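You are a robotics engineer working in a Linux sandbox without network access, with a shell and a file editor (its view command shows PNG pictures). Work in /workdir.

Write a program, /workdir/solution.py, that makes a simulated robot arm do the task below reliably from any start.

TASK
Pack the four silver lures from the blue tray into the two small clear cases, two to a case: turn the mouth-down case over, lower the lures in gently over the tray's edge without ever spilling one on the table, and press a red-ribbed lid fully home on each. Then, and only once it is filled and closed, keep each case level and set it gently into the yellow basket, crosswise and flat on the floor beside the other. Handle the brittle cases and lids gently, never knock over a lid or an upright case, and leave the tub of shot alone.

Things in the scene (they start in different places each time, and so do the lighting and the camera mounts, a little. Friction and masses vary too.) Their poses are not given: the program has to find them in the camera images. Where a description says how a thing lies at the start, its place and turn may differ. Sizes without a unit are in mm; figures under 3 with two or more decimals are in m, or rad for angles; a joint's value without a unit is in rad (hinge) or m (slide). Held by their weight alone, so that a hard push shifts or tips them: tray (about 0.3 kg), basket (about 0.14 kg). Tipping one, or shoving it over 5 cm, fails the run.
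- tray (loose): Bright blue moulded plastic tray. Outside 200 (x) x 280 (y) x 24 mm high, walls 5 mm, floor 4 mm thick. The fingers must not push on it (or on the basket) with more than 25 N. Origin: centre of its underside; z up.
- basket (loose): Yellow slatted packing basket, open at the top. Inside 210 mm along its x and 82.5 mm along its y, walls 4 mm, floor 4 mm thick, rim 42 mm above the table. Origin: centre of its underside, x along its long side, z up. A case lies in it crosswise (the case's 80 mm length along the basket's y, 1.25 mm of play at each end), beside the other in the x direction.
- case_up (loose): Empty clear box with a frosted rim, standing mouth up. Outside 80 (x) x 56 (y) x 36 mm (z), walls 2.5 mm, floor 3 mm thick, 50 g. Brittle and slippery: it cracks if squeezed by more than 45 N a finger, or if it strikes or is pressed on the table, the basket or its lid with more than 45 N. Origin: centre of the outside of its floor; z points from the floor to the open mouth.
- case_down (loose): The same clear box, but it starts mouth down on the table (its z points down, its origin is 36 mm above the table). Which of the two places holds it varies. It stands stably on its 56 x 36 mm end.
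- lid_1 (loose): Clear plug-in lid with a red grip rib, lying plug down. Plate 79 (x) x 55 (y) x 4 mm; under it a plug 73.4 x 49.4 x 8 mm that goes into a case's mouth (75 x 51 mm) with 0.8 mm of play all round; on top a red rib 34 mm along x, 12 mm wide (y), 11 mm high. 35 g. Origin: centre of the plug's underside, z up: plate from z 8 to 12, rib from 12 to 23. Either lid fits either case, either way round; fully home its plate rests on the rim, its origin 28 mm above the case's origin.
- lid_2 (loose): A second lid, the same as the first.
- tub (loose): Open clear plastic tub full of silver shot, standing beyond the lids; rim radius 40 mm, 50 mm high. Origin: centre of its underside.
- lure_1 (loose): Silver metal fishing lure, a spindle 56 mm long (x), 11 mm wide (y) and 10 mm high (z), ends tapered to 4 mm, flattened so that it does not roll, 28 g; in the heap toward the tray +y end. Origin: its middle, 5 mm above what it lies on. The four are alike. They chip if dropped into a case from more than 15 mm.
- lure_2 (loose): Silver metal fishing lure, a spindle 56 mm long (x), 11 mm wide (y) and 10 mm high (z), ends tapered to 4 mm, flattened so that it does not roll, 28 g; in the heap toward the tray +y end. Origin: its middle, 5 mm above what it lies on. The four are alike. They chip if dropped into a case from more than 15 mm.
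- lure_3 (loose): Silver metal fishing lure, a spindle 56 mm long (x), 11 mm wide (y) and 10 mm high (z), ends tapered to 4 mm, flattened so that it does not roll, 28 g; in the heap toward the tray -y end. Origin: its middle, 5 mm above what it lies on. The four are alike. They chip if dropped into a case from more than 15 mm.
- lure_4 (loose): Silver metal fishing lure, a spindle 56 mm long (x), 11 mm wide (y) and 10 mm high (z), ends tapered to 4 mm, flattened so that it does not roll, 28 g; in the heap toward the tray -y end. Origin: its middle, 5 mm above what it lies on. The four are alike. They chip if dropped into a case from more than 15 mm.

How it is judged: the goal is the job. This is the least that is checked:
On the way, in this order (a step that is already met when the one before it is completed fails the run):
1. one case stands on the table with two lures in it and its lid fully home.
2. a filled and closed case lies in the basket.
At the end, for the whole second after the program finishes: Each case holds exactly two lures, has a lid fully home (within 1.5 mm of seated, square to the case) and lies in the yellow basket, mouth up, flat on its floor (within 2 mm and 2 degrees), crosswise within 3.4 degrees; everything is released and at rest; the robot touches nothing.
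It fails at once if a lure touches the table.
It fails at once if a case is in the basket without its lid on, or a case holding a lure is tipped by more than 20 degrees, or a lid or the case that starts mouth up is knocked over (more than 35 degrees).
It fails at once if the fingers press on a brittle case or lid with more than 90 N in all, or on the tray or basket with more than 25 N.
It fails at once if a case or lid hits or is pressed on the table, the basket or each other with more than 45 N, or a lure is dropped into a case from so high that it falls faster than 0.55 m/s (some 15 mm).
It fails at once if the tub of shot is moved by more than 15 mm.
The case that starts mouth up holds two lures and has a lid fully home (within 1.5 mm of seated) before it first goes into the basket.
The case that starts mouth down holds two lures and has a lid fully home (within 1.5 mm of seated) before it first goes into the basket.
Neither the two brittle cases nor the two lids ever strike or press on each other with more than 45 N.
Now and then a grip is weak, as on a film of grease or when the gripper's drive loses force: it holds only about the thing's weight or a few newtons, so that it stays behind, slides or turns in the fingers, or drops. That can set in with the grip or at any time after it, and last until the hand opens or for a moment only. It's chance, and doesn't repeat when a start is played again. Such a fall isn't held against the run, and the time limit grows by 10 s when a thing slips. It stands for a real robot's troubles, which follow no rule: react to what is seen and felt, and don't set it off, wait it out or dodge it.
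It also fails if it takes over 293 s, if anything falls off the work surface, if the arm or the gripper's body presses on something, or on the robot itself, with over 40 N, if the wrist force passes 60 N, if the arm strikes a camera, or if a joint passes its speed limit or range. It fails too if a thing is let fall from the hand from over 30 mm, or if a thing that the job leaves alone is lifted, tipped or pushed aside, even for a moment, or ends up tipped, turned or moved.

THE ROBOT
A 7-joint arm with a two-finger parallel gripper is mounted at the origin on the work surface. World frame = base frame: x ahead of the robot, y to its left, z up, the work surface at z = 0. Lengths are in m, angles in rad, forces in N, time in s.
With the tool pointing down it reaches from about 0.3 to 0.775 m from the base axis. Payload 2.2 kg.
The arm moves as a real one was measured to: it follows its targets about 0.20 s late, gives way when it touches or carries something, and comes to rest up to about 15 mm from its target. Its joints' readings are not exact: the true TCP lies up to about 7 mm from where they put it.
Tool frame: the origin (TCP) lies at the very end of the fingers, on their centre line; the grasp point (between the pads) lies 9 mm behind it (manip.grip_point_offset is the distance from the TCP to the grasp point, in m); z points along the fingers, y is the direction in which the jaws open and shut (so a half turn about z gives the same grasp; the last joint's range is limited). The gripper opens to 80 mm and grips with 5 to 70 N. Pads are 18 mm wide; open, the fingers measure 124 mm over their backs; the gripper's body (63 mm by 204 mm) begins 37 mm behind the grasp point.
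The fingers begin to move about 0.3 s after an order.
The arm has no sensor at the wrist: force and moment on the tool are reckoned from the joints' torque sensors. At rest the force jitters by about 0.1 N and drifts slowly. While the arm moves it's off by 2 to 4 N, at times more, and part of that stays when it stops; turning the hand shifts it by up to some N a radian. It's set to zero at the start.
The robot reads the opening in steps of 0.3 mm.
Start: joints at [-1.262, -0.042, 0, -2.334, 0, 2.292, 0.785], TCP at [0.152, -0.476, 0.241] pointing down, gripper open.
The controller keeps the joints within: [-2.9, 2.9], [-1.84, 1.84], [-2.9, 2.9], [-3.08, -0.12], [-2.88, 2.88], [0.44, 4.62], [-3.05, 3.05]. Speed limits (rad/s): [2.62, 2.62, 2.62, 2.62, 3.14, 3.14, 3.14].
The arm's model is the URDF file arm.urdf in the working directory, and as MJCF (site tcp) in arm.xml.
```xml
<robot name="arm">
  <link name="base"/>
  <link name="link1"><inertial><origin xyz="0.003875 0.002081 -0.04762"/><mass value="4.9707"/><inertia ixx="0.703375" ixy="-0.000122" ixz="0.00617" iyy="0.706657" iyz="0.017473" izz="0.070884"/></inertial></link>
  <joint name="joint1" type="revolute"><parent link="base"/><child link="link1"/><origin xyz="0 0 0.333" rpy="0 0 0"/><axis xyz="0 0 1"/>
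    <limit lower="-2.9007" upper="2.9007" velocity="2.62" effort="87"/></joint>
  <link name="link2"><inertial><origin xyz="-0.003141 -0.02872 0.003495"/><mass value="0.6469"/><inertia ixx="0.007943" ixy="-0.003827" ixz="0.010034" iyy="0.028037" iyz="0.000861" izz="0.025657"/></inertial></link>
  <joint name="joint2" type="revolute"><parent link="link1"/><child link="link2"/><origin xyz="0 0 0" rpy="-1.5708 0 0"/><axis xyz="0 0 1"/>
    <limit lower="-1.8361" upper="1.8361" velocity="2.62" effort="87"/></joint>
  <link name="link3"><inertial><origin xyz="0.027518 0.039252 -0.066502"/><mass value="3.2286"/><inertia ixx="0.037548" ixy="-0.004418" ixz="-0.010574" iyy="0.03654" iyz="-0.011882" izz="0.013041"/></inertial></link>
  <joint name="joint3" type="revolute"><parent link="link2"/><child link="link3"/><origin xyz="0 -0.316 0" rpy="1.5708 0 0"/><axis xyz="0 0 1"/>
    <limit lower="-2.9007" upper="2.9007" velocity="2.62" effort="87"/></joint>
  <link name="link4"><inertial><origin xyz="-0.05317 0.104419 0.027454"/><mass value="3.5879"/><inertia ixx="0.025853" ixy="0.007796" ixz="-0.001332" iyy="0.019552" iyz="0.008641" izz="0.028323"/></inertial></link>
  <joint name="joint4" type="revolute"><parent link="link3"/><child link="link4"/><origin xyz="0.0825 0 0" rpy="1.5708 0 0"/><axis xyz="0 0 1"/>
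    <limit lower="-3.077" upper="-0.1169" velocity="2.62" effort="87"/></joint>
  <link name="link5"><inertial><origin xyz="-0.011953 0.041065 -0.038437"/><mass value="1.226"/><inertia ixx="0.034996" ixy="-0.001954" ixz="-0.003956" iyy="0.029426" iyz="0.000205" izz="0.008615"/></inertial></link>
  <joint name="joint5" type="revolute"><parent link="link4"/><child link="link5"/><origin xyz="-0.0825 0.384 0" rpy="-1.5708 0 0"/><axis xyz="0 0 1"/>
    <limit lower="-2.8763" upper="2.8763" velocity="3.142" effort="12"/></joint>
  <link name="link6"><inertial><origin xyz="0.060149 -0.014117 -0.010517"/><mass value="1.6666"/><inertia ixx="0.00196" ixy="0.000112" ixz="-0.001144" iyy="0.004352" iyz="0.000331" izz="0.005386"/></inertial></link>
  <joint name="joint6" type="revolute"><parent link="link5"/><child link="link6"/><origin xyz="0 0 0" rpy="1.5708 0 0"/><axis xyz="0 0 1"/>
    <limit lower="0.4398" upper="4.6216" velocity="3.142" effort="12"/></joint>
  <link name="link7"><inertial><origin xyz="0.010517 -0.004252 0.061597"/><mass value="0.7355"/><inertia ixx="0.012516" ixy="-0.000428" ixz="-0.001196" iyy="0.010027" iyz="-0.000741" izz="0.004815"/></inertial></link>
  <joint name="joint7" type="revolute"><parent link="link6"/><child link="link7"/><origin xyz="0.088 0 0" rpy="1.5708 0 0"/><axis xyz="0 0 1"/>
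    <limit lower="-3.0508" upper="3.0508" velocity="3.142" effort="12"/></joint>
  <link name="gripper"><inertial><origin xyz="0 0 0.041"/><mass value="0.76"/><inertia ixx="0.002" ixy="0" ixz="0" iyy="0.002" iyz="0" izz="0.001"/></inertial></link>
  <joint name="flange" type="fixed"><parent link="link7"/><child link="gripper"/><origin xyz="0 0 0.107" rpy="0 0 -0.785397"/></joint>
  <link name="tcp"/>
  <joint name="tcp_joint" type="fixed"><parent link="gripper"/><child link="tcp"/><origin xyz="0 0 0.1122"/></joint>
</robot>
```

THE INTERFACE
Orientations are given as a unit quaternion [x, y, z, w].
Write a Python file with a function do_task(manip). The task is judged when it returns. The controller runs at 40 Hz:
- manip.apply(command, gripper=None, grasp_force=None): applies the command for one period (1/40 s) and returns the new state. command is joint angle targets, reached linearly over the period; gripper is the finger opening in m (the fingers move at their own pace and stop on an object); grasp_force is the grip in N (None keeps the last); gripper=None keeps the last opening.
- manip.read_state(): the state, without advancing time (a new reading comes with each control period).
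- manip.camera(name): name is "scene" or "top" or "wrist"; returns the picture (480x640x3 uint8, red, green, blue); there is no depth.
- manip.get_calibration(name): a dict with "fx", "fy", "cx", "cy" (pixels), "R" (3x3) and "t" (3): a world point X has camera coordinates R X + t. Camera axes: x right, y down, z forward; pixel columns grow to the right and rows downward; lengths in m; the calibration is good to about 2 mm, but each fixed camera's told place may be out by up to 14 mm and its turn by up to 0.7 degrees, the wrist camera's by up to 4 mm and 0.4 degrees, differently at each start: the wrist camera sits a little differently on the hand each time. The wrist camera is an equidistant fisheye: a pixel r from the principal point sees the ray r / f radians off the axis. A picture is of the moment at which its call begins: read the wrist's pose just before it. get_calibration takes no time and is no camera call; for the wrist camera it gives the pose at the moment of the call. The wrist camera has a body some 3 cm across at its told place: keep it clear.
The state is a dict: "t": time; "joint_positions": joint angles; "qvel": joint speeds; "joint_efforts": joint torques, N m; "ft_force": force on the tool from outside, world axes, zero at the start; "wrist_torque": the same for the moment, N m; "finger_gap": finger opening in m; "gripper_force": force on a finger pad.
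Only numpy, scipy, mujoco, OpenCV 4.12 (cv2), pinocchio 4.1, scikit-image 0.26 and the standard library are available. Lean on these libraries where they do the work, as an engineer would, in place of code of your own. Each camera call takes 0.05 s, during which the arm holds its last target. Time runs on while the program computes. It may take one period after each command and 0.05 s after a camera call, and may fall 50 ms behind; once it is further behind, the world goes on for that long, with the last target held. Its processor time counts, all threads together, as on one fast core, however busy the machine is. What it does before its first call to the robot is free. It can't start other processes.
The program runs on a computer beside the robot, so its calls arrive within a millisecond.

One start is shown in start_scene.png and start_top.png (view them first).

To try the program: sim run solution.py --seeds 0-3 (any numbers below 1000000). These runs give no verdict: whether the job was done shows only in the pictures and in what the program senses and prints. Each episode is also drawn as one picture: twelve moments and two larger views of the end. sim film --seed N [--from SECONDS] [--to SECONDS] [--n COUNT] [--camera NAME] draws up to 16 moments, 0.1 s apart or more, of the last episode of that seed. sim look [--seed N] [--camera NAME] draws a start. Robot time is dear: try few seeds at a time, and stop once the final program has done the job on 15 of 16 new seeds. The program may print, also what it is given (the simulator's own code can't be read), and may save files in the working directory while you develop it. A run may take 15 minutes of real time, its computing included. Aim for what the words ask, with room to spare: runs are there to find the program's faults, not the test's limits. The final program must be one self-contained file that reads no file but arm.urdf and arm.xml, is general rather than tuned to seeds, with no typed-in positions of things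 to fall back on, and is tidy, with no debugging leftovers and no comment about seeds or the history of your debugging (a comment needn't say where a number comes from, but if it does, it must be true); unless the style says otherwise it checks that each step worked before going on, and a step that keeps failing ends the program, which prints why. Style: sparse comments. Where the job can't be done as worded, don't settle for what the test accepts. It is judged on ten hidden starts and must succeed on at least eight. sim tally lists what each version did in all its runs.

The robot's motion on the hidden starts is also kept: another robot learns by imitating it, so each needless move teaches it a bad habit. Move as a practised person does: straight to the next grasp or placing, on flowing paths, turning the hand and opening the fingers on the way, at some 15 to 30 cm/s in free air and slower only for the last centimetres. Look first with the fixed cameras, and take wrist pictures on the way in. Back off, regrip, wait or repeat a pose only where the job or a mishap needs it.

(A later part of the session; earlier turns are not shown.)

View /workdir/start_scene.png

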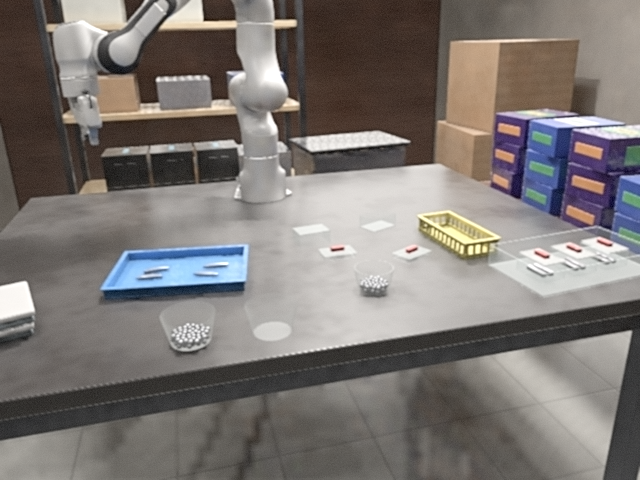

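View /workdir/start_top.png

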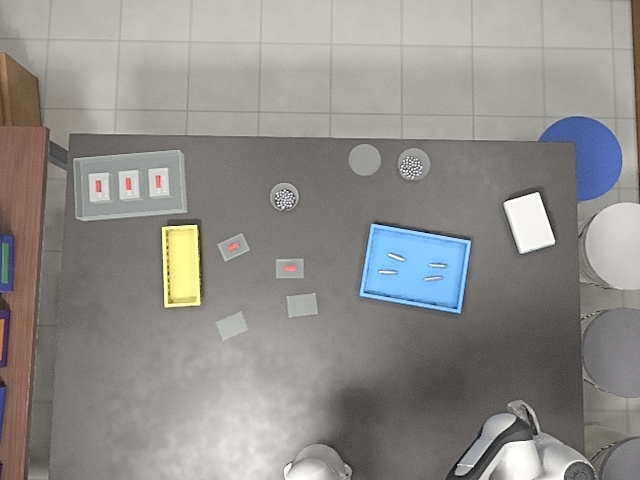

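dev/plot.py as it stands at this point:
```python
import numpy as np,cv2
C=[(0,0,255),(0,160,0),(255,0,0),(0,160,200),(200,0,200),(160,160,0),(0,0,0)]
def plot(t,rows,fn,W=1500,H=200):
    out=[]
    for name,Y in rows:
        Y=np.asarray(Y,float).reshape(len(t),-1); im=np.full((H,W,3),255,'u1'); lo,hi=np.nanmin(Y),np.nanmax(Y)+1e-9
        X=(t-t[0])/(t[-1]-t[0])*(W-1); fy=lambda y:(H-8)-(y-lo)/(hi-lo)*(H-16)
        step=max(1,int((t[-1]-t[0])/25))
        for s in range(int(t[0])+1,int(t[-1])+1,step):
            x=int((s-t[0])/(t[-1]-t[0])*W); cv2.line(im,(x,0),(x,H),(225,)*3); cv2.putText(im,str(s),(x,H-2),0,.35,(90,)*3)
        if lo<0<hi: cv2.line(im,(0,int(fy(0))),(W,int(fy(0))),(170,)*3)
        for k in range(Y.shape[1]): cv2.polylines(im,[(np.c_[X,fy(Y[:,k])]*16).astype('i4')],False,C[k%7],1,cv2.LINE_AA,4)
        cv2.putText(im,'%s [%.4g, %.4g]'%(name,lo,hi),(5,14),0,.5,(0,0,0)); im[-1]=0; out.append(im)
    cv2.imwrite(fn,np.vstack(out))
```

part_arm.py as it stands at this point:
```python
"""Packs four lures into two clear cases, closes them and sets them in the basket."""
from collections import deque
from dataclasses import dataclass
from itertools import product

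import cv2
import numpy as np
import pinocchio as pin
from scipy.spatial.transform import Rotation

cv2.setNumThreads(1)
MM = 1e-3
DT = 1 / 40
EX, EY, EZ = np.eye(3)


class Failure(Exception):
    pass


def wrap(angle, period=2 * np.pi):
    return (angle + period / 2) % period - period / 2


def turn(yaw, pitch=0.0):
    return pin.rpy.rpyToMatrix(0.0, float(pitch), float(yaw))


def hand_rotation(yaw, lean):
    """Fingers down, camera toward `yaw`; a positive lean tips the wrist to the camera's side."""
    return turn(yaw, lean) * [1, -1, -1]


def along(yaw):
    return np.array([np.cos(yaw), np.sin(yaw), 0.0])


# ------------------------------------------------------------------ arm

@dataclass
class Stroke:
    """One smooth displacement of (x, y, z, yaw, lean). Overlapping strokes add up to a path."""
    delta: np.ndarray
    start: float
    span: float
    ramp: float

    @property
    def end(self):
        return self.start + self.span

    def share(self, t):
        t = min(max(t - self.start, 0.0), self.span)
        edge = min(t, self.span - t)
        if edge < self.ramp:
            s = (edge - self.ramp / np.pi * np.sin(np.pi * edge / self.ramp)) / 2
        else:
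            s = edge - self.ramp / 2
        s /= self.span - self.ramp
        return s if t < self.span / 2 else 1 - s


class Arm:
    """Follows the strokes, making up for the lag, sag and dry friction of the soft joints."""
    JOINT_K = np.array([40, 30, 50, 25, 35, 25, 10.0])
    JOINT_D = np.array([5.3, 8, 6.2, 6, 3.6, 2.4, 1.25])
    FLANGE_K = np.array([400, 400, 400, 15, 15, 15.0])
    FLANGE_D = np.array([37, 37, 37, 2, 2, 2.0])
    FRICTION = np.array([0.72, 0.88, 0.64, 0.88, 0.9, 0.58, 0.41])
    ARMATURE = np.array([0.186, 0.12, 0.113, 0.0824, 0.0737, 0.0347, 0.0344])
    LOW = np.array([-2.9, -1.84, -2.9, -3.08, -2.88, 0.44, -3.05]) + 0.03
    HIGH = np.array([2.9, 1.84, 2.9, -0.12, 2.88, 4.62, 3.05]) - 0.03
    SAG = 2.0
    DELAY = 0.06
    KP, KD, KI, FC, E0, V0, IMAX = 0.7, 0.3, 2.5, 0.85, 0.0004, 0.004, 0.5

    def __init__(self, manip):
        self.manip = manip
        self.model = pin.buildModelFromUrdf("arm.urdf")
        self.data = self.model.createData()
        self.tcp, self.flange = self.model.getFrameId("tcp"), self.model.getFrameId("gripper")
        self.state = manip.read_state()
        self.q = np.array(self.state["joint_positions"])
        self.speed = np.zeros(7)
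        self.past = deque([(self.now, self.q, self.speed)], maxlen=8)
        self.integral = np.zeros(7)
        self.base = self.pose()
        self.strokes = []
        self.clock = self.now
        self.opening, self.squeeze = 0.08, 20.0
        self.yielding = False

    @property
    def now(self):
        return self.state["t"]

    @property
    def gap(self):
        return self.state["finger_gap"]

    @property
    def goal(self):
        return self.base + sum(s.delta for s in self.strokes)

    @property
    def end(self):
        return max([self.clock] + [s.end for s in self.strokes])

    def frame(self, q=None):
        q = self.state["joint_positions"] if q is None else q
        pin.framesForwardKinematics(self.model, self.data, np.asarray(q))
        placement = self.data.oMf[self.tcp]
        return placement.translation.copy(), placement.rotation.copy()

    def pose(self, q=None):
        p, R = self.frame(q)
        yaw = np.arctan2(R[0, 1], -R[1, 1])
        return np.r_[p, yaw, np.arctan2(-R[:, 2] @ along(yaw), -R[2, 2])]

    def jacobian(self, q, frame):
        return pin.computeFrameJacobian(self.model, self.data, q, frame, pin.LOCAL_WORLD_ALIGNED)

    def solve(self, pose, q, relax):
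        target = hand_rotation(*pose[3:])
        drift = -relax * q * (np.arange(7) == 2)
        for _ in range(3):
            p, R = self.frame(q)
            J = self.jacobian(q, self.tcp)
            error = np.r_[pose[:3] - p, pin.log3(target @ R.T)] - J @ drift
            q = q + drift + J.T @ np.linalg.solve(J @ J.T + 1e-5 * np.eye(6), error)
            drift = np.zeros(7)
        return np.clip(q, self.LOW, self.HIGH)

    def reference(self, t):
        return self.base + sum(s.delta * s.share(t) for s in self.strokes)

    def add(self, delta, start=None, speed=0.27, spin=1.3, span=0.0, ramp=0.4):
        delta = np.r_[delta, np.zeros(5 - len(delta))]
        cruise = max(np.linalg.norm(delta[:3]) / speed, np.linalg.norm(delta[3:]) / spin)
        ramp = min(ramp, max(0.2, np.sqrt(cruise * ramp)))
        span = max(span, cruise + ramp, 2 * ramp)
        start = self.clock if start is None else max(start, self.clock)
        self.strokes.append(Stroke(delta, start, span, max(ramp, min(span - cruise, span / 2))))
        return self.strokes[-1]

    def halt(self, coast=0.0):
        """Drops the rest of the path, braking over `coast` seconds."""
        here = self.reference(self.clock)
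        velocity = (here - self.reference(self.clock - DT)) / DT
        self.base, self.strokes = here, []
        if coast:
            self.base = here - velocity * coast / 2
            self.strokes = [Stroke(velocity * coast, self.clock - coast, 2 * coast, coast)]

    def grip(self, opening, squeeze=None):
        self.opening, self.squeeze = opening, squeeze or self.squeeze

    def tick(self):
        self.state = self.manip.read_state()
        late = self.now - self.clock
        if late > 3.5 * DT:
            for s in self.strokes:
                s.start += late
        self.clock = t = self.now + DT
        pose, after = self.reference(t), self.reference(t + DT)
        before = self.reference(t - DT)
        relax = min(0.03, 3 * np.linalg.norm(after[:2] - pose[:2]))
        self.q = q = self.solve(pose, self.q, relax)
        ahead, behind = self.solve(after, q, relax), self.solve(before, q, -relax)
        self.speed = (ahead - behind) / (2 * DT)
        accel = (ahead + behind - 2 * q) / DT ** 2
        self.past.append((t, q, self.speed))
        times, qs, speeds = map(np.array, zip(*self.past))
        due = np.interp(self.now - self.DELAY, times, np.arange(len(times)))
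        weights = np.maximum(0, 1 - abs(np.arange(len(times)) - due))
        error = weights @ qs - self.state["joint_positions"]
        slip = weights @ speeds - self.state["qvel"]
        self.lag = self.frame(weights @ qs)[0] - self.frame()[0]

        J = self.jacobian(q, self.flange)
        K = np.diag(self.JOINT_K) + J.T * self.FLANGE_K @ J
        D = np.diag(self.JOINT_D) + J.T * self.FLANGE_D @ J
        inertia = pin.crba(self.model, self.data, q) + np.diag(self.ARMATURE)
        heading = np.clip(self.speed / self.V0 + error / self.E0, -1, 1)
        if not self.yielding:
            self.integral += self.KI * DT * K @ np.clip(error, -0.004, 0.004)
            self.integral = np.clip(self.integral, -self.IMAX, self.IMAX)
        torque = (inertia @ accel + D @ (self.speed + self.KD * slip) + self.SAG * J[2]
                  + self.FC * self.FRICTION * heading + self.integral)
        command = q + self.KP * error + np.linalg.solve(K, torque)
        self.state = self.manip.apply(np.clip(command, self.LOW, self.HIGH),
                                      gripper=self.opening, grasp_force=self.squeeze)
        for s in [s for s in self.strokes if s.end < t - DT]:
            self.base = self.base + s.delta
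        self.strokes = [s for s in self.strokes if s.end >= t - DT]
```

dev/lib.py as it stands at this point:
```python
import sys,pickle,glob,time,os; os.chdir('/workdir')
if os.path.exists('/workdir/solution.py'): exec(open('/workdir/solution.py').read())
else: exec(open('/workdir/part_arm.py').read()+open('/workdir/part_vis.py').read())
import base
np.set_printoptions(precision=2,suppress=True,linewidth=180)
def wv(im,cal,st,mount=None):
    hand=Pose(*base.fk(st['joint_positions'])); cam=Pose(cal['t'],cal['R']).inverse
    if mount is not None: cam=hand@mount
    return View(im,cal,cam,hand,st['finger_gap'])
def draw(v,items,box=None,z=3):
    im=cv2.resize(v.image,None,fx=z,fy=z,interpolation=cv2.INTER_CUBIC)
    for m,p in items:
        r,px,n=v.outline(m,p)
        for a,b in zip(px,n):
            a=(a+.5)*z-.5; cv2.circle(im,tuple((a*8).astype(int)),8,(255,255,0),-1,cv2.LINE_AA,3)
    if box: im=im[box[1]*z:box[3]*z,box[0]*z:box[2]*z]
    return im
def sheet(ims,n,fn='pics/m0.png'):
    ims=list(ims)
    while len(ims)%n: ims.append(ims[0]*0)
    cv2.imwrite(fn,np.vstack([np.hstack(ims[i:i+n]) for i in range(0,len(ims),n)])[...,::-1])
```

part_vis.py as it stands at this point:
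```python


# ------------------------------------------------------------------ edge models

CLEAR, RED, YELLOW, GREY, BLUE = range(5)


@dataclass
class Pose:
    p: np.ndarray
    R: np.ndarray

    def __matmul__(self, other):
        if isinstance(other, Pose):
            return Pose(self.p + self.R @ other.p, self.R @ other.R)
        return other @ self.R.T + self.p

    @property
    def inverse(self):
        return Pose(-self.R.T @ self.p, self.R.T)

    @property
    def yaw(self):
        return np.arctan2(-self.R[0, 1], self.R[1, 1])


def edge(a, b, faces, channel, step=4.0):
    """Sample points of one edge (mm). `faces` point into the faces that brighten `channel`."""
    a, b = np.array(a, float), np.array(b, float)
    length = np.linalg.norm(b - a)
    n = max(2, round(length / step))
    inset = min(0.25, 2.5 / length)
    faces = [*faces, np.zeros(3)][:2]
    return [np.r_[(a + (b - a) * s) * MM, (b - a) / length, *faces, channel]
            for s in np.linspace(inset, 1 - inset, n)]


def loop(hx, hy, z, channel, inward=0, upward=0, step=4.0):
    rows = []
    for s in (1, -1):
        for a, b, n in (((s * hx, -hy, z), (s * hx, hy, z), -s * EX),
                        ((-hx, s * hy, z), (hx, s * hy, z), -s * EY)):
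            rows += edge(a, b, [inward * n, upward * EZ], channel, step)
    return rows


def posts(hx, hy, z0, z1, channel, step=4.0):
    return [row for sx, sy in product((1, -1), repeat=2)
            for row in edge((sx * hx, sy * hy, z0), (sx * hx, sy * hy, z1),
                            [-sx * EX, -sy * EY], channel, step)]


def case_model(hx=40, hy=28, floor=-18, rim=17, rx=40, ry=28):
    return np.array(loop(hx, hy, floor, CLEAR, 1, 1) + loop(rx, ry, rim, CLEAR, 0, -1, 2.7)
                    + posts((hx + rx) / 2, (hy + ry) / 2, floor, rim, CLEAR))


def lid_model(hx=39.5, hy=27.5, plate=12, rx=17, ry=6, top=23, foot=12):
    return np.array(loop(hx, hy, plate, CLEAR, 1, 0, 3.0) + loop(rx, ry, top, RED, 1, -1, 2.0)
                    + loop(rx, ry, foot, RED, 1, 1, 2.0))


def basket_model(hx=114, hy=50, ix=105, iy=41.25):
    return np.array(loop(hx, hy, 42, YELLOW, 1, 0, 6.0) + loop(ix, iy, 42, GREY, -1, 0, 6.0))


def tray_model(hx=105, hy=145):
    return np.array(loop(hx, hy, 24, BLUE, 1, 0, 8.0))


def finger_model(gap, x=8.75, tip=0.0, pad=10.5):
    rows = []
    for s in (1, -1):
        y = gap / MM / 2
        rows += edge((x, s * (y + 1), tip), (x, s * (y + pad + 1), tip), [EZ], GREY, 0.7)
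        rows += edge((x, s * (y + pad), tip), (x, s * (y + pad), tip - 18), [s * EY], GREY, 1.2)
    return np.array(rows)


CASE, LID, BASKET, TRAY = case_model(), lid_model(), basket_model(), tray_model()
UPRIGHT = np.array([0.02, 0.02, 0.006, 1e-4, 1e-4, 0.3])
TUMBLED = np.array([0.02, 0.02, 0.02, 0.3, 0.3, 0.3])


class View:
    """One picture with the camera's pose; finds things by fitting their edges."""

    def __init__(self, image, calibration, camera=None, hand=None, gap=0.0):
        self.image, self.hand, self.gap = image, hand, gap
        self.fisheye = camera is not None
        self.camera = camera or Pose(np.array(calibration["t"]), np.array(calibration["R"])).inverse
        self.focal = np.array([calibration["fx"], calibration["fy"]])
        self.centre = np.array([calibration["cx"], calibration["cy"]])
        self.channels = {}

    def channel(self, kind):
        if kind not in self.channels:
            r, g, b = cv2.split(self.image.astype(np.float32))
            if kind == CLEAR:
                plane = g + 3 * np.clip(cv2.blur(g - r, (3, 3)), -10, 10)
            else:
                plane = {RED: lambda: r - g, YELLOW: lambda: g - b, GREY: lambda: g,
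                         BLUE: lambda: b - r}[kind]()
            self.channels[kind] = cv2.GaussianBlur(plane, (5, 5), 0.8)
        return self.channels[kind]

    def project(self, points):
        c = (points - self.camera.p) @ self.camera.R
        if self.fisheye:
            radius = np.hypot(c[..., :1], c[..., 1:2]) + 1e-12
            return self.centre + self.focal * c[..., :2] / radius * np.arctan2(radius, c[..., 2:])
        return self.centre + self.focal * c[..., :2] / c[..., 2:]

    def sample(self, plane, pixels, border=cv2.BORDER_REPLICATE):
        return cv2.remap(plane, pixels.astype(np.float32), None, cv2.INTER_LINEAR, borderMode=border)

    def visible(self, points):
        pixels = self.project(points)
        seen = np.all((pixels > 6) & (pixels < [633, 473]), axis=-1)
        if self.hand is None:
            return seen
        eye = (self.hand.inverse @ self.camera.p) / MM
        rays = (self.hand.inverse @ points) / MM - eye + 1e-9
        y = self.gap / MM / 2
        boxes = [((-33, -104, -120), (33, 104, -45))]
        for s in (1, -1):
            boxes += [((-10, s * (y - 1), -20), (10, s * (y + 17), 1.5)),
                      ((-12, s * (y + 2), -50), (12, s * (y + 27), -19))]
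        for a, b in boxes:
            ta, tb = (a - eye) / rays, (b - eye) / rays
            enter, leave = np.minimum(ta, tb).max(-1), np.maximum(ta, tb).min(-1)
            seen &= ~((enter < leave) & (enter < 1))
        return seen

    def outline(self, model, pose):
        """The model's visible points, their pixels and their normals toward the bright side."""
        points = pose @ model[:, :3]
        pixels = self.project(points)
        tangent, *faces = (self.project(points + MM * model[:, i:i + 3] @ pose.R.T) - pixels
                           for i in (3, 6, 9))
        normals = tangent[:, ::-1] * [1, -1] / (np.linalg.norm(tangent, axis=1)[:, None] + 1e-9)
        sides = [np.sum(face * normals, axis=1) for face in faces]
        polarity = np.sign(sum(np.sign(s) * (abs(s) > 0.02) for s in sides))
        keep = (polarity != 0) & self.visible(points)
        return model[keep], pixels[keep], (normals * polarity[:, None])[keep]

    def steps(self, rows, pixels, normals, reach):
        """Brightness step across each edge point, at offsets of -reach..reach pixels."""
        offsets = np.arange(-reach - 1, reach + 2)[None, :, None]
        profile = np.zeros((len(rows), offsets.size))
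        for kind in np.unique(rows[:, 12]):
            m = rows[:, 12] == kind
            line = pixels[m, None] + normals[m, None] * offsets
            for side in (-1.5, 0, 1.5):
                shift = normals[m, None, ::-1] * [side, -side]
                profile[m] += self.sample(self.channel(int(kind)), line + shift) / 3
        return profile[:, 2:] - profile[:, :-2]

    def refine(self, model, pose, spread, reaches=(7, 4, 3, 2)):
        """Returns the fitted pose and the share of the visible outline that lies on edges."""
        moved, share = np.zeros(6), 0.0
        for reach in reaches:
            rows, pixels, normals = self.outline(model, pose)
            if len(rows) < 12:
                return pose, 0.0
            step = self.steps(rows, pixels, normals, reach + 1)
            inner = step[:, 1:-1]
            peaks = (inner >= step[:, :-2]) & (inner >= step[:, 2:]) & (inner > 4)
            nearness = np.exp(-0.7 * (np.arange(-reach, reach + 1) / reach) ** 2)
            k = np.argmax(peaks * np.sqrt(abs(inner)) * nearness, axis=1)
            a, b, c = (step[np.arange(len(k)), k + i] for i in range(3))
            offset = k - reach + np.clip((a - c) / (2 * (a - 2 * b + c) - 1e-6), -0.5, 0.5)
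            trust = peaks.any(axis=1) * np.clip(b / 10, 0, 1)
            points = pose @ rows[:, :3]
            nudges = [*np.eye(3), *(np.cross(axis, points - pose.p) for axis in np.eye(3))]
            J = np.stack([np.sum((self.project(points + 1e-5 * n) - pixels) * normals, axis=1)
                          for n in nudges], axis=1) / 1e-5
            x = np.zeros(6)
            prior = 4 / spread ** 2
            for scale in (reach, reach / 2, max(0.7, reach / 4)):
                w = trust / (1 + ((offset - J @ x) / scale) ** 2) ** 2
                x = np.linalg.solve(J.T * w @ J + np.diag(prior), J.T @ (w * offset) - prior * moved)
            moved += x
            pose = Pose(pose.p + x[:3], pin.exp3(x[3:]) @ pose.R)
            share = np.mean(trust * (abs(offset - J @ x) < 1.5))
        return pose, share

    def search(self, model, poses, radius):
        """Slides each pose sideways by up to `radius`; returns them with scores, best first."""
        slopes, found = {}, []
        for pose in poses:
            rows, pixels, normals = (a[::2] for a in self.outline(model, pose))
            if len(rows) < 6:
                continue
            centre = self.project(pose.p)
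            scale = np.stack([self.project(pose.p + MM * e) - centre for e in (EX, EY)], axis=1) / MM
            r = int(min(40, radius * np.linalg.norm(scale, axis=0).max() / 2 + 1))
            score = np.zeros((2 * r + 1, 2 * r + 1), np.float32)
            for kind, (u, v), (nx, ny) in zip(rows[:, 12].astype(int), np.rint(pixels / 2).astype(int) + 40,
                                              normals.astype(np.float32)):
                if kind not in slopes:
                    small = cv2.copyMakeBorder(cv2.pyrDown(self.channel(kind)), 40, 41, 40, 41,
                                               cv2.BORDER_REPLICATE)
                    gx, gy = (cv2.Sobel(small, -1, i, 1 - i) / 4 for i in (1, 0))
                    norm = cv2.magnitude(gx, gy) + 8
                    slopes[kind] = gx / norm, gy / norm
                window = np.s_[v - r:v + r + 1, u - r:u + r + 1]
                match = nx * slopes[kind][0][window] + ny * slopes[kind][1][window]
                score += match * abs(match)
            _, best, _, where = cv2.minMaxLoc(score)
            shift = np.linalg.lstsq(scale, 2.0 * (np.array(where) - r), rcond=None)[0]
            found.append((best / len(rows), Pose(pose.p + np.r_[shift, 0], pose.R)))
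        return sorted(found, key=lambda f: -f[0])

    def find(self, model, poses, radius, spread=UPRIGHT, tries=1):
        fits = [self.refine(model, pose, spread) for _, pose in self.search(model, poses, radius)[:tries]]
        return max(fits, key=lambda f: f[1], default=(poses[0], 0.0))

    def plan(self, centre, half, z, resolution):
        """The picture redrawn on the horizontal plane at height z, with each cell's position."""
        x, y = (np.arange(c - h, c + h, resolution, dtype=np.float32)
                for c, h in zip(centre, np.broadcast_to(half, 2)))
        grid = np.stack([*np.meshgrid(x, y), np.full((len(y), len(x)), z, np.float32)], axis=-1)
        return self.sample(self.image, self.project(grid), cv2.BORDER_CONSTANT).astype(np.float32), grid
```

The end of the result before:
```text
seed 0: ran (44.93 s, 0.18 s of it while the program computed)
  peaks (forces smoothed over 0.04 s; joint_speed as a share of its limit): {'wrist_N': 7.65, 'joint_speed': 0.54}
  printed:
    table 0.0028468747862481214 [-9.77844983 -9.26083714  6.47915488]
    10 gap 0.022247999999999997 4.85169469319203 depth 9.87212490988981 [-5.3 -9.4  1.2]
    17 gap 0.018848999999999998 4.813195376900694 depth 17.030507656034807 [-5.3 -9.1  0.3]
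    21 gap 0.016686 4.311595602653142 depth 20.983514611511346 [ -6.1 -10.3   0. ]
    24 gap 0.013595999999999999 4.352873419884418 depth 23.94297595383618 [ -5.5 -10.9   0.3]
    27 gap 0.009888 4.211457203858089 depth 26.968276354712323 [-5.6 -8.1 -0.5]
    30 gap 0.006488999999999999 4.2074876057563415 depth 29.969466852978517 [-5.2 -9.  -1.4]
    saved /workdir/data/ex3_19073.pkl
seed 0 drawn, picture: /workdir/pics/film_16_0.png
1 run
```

```bash
cd /workdir; cat > dev/ba.py <<'E'
from lib import *
from scipy.optimize import least_squares
from plot import plot
d=pickle.load(open('data/ex3_19073.pkl','rb')); W=[p for p in d['pics'] if 'tag' in p]
L=[l for l in d['log'] if 'lag' in l]; g=lambda k:np.array([l[k] for l in L])
plot(g('t'),[('lag',g('lag')*1e3),('lag',np.clip(g('lag')*1e3,-1,1)),('fz',g('ft_force')[:,2]),('z',g('ref')[:,2])],'pics/m1.png',H=250)
P=lambda x,y,z,a,b=0:Pose(np.array([x,y,z]),turn(a,b))
init=dict(up=P(.634,.067,.024,1.34),lid=P(.5315,.18,.006,1.165),bk=P(.5624,.338,.005,.06),tray=P(.4726,-.27,.004,1.26+np.pi/2))
fn=dict(up=case_model,lid=lid_model,bk=basket_model,tray=tray_model)
dims=dict(up=[40,28,-18,17,40,28],lid=[39.5,27.5,12,16.5,5.5,22.5,12.5],bk=[113,49.5,105,41.25],tray=[105,145])
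sig=dict(up=[1,1,.01,1,1,1],lid=[1,1,2,1,1,1,1],bk=[5,5,3,3],tray=[9,9])
W=[w for w in W if w['tag'] in init]
v=wv(W[0]['im'],W[0]['cal'],W[0]['st']); M0=v.hand.inverse@v.camera; mount=M0; off=np.zeros(7)
for it in range(3):
    obs=[];ims=[];lin={}
    for k in fn:
        m=fn[k](*dims[k]); lin[k]=np.stack([(fn[k](*(np.array(dims[k])+1e-5*e))-m)[:,:3]/1e-5 for e in np.eye(len(dims[k]))],-1)
    for w in W:
        k=w['tag']; m=fn[k](*dims[k]); m=np.c_[m,np.arange(len(m))]
        v=wv(w['im'],w['cal'],dict(w['st'],joint_positions=w['st']['joint_positions']+off),mount)
        q,s=v.refine(m,init[k],UPRIGHT,(12,7,4,3) if it==0 else (4,3,2))
        if it==2: print(k,q.p*1e3,np.degrees(q.yaw).round(2),round(s,2))
        rows,px,n=v.outline(m,q); st=v.steps(rows,px,n,5); j=np.argmax(st[:,1:-1],1); a,b,c=(st[np.arange(len(j)),j+i] for i in range(3))
        o=j-4+np.clip((a-c)/(2*(a-2*b+c)-1e-6),-.5,.5); ok=b>6
        obs.append((k,w,v,rows[ok],(px+n*o[:,None])[ok],n[ok])); ims.append(draw(v,[(m,q)],None,1))
    def unpack(x):
        mt=Pose(M0.p+x[:3]*MM,pin.exp3(x[3:6]*.01)@M0.R); i=13; ps={};dd={}
        for k in fn:
            z=x[i:i+4]; i+=4; ps[k]=Pose(init[k].p+z[:3]*MM,turn(z[3]*.01)@init[k].R); dd[k]=x[i:i+len(dims[k])]; i+=len(dims[k])
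        return mt,x[6:13]*.01,ps,dd
    def res(x):
        mt,of,ps,dd=unpack(x); r=[x[:3]/3,x[3:6]/.4,x[6:13]/.3]
        for k in fn: r.append(dd[k]/sig[k])
        for k,w,v,rows,px,n in obs:
            v.camera=Pose(*base.fk(w['st']['joint_positions']+of))@mt
            r.append(((v.project(ps[k]@(rows[:,:3]+lin[k][rows[:,13].astype(int)]@dd[k]))-px)*n).sum(1))
        return np.concatenate(r)
    s=least_squares(res,np.zeros(13+sum(4+len(x) for x in dims.values())),loss='soft_l1',f_scale=.7)
    mount,off,init,dd=unpack(s.x)
    for k in fn: dims[k]=list(np.array(dims[k])+dd[k])
    print('rms',np.median(abs(s.fun)),'mount',s.x[:3],np.degrees(s.x[3:6]*.01),'off',np.degrees(off),{k:(np.array(dims[k]),init[k].p*1e3) for k in fn})
sheet([cv2.resize(i,(480,360)) for i in ims[:3]+ims[-9:]],3)
w=[p for p in d['pics'] if p.get('tag')=='touch'][0]; print('touch z',base.fk(w['st']['joint_positions']+off)[0])
pickle.dump((mount,off) and (mount.p,mount.R,off),open('data/mount0.pkl','wb'))
E
python3 dev/ba.py
```

View /workdir/pics/m0.png

View /workdir/pics/m1.png

```text
Traceback (most recent call last):
  File "/workdir/dev/ba.py", line 17, in <module>
    m=fn[k](*dims[k]); lin[k]=np.stack([(fn[k](*(np.array(dims[k])+1e-5*e))-m)[:,:3]/1e-5 for e in np.eye(len(dims[k]))],-1)
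                                         ~~~~~~~~~~~~~~~~~~~~~~~~~~~~~~~~~~^~
ValueError: operands could not be broadcast together with shapes (180,13) (176,13)
```

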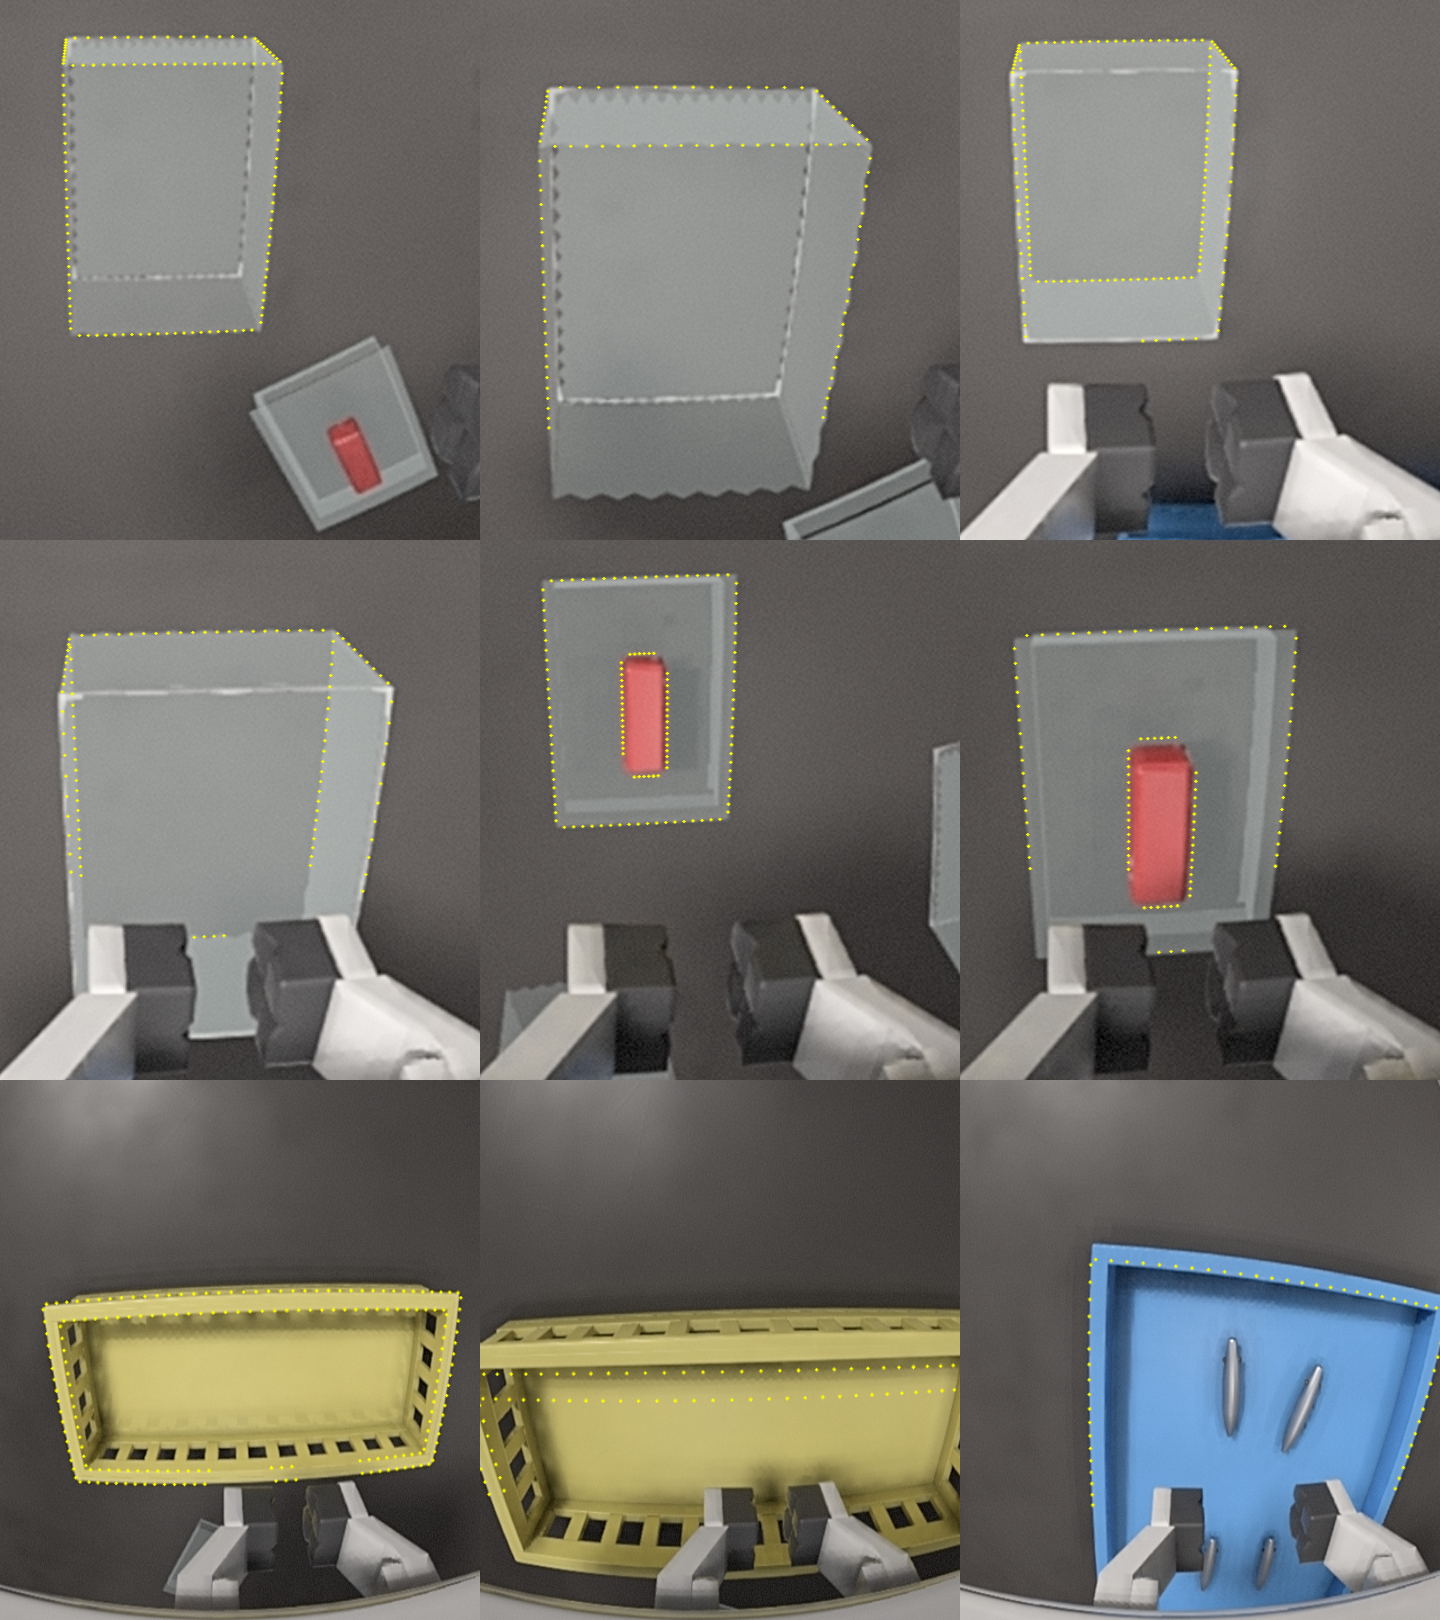

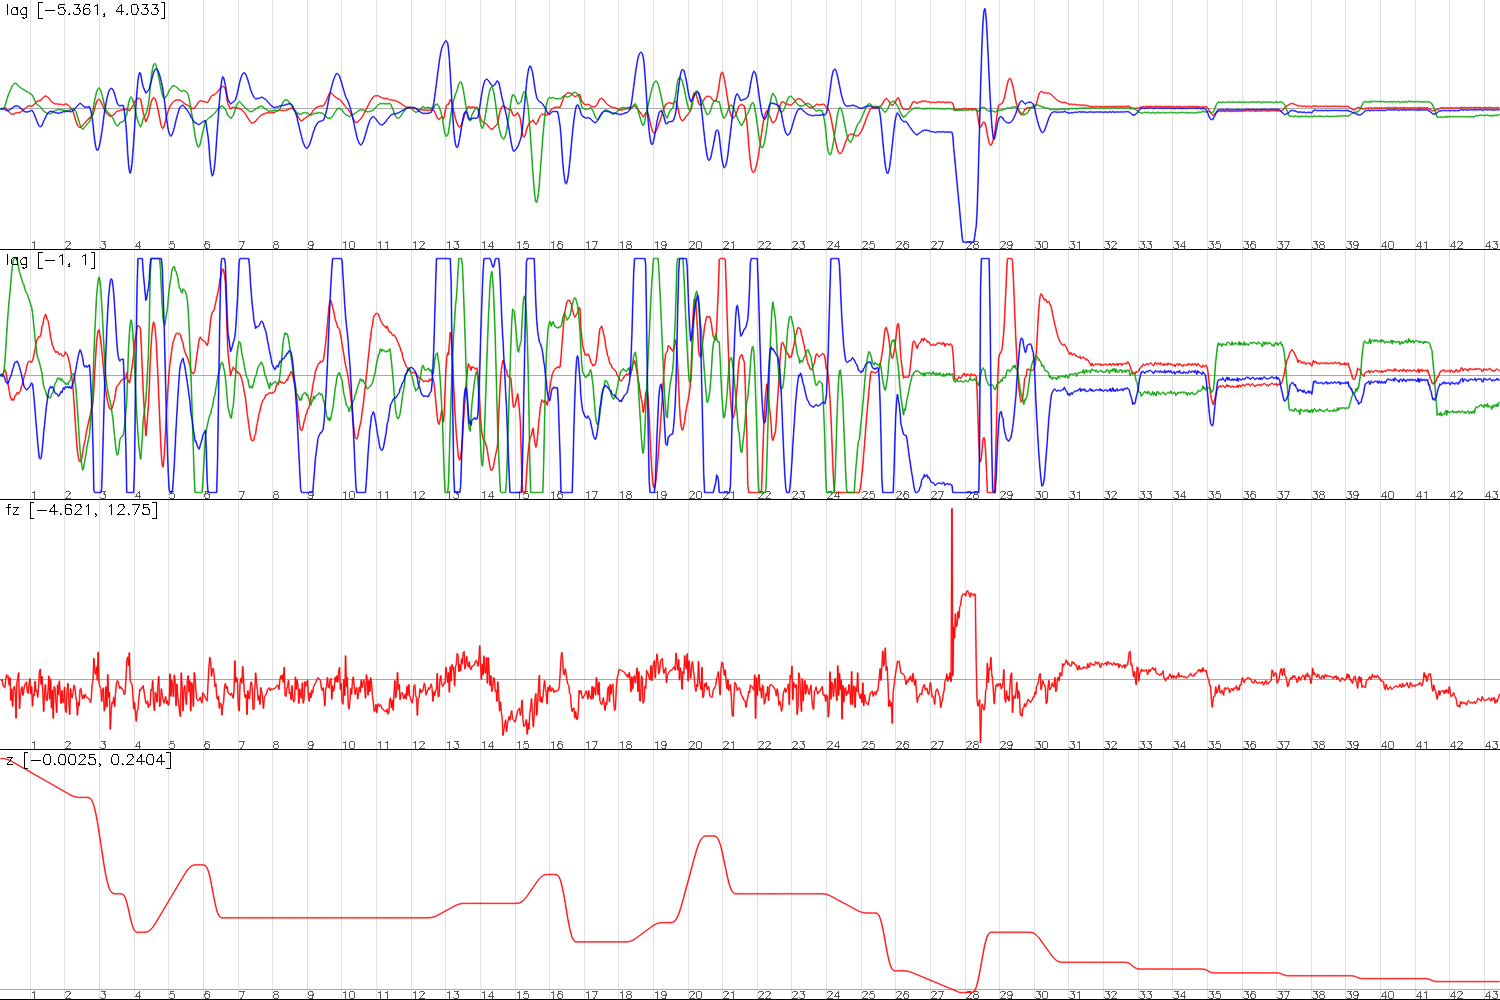

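```bash
cd /workdir; sed -i 's/DELAY = 0.06/DELAY = 0.068/' part_arm.py; sed -i 's/^sig=/dims={k:list(np.array(x)+.0123) for k,x in dims.items()}\nsig=/' dev/ba.py; python3 dev/ba.py
```

View /workdir/pics/m0.png

```text
rms 0.2213846906751125 mount [ 2.24 -1.93  1.8 ] [-0.25  0.11  0.05] off [ 0.    0.14 -0.   -0.06  1.34 -0.49  0.02] {'up': (array([ 40.01,  28.14, -17.99,  18.19,  39.85,  28.06]), array([629.44,  71.12,  17.9 ])), 'lid': (array([39.69, 27.74, 11.88, 16.49,  5.57, 21.91, 13.19]), array([526.71, 182.57,   0.71])), 'bk': (array([112.64,  49.45, 105.14,  40.95]), array([554.29, 339.94,   0.4 ])), 'tray': (array([104.59, 146.38]), array([ 468.59, -268.38,    0.5 ]))}
rms 0.2113843174051507 mount [ 2.18 -1.93  1.85] [-0.25  0.11  0.05] off [ 0.    0.14 -0.   -0.07  1.34 -0.48  0.02] {'up': (array([ 39.97,  28.12, -17.99,  18.21,  39.82,  28.04]), array([629.38,  71.1 ,  17.83])), 'lid': (array([39.68, 27.73, 11.9 , 16.48,  5.57, 21.89, 13.21]), array([526.63, 182.52,   0.67])), 'bk': (array([112.64,  49.42, 105.16,  40.96]), array([554.23, 339.84,   0.24])), 'tray': (array([104.57, 144.73]), array([ 469.03, -266.84,    0.42]))}
tray [ 469.05 -266.76    0.53] 161.21 1.0
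tray [ 469.01 -266.81    0.35] 161.21 1.0
tray [ 469.04 -266.89    0.42] 161.21 1.0
up [629.43  71.11  18.  ] 75.82 0.98
up [629.34  71.12  17.81] 75.73 1.0
up [629.5   71.21  17.89] 75.73 0.87
up [629.38  71.11  17.85] 75.8 0.66
up [629.35  71.11  17.79] 75.75 0.99
up [629.4   71.13  17.96] 75.75 0.99
up [629.28  71.12  17.93] 75.7 0.92
up [629.25  71.04  17.75] 75.76 1.0
lid [526.56 182.28   0.11] 65.65 1.0
lid [526.68 182.57   0.66] 65.62 1.0
lid [526.67 182.52   0.66] 65.63 0.91
lid [526.62 182.43   0.67] 65.66 1.0
bk [554.24 339.93   0.39] 2.83 0.99
bk [554.2  339.67   0.27] 2.89 0.83
bk [554.29 339.6    0.08] 2.85 0.78
bk [554.59 339.3   -0.92] 2.9 0.92
up [629.33  71.02  17.72] 75.69 0.98
rms 0.2115704460407503 mount [ 2.18 -1.93  1.85] [-0.25  0.11  0.05] off [-0.    0.15 -0.01 -0.07  1.34 -0.48  0.02] {'up': (array([ 39.97,  28.12, -17.99,  18.22,  39.82,  28.05]), array([629.38,  71.09,  17.83])), 'lid': (array([39.68, 27.73, 11.9 , 16.48,  5.57, 21.9 , 13.21]), array([526.64, 182.51,   0.67])), 'bk': (array([112.64,  49.42, 105.15,  40.95]), array([554.24, 339.82,   0.25])), 'tray': (array([104.57, 144.73]), array([ 469.03, -266.85,    0.43]))}
touch z [0.55 0.06 0.  ]
```

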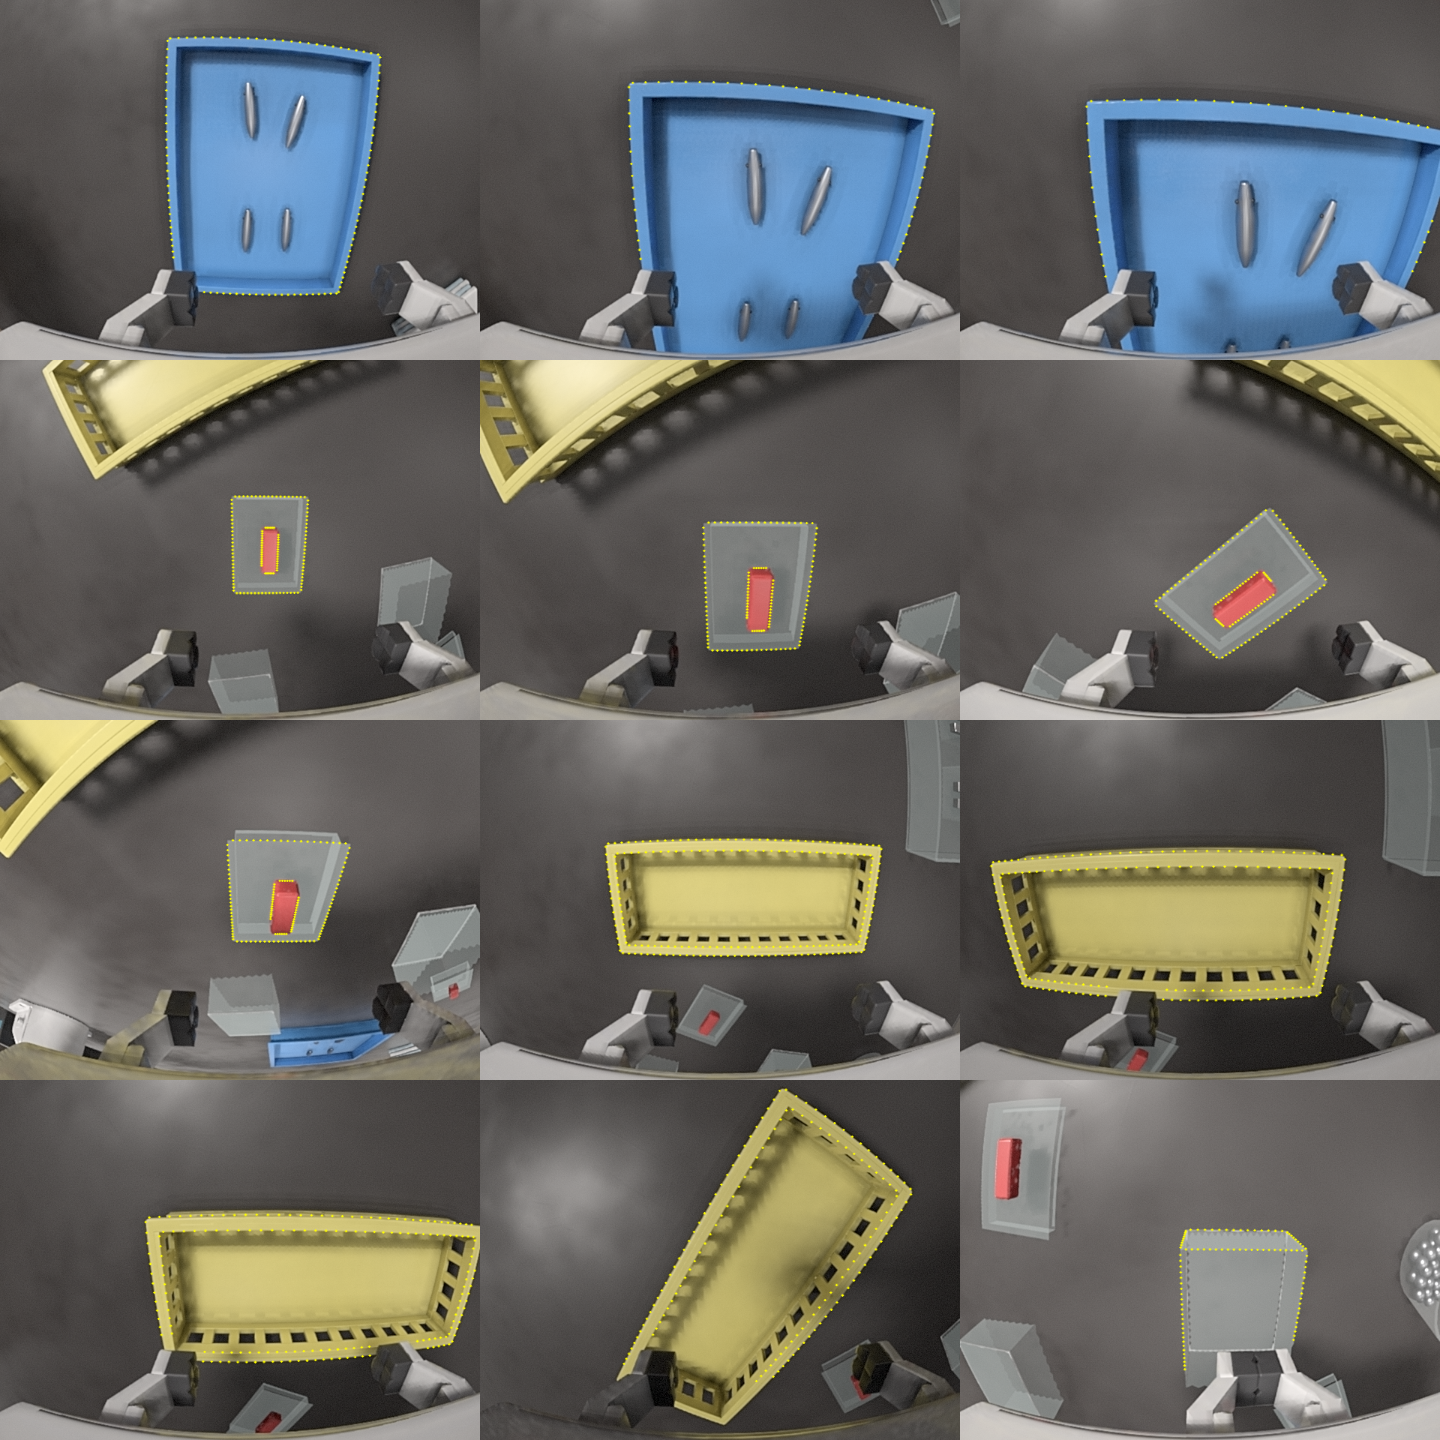

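```bash
cd /workdir; python3 - <<'E'
s=open('part_vis.py').read()
s=s.replace("floor=-18, rim=17, rx=40, ry=28","floor=-18, rim=18.2, rx=39.85, ry=28.05").replace("hx=40, hy=28,","hx=40, hy=28.1,")
s=s.replace("hx=39.5, hy=27.5, plate=12, rx=17, ry=6, top=23, foot=12","hx=39.6, hy=27.65, plate=12, rx=16.5, ry=5.55, top=22, foot=13.3")
s=s.replace("hx=114, hy=50, ix=105, iy=41.25","hx=112.65, hy=49.3, ix=105.1, iy=41.0").replace("hx=105, hy=145","hx=104.7, hy=144.8")
open('part_vis.py','w').write(s)
E
cat > dev/t3.py <<'E'
from lib import *
from scipy.optimize import least_squares
mp,mR,off=pickle.load(open('data/mount0.pkl','rb')); mt=Pose(mp,mR); I=Pose(np.zeros(3),np.eye(3)); sp=np.array([.005,.005,.005,.002,.002,.005])
W=[p for f in ('ex1','ex3') for p in pickle.load(open('data/%s_19073.pkl'%f,'rb'))['pics'] if p['name']=='wrist' and p['st']['finger_gap']>.01]
print(base.fk([p for p in pickle.load(open('data/ex3_19073.pkl','rb'))['pics'] if p.get('tag')=='touch'][0]['st']['joint_positions']+off)[0]*1e3)
x=np.array([8.75,-2,9.5])
def ev(x,pr=False):
    r=[]
    for w in W:
        v=View(w['im'],w['cal'],mt); p,s=v.refine(finger_model(w['st']['finger_gap'],*x),I,sp,(12,7,4,2))
        if s>.8: r.append(np.r_[w['st']['finger_gap']*1e3,p.p*1e3,np.degrees(pin.log3(p.R))])
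    return np.array(r)
for pad in (9,9.3,9.6):
    r=ev([8.75,-2,pad]); print(pad); 
    for lo,hi in ((10,15),(15,25),(25,40),(70,90)): k=(r[:,0]>lo)&(r[:,0]<hi); print(np.median(r[k],0),r[k].std(0)[1:4])
E
python3 dev/t3.py
```

```text
[546.68  59.61   0.35]
9
[12.05  0.15 -0.16 -1.74 -0.01  0.    0.05] [0.11 0.02 1.04]
[18.85  0.24 -0.21 -1.89 -0.01 -0.    0.08] [0.04 0.03 0.06]
[29.97  0.17 -0.16 -1.94 -0.01 -0.    0.09] [0.01 0.01 0.01]
[80.03 -0.06 -0.05 -1.59 -0.   -0.    0.02] [0.05 0.05 0.13]
9.3
[12.05 -1.17  0.23 -0.09 -0.01  0.    0.06] [0.09 0.02 1.05]
[18.85 -0.86  0.13 -0.54 -0.01 -0.    0.08] [0.1  0.04 0.14]
[29.97 -0.7   0.1  -0.86 -0.01 -0.    0.09] [0.01 0.01 0.01]
[80.03 -0.48  0.07 -1.06 -0.   -0.    0.02] [0.06 0.05 0.13]
9.6
[12.05 -2.51  0.62  1.56 -0.01  0.    0.07] [0.07 0.02 1.07]
[18.85 -1.96  0.45  0.83 -0.01  0.    0.09] [0.17 0.06 0.22]
[29.97 -1.55  0.34  0.19 -0.01  0.    0.09] [0.01 0.01 0.01]
[80.03 -0.91  0.2  -0.53 -0.   -0.    0.02] [0.06 0.05 0.13]
```

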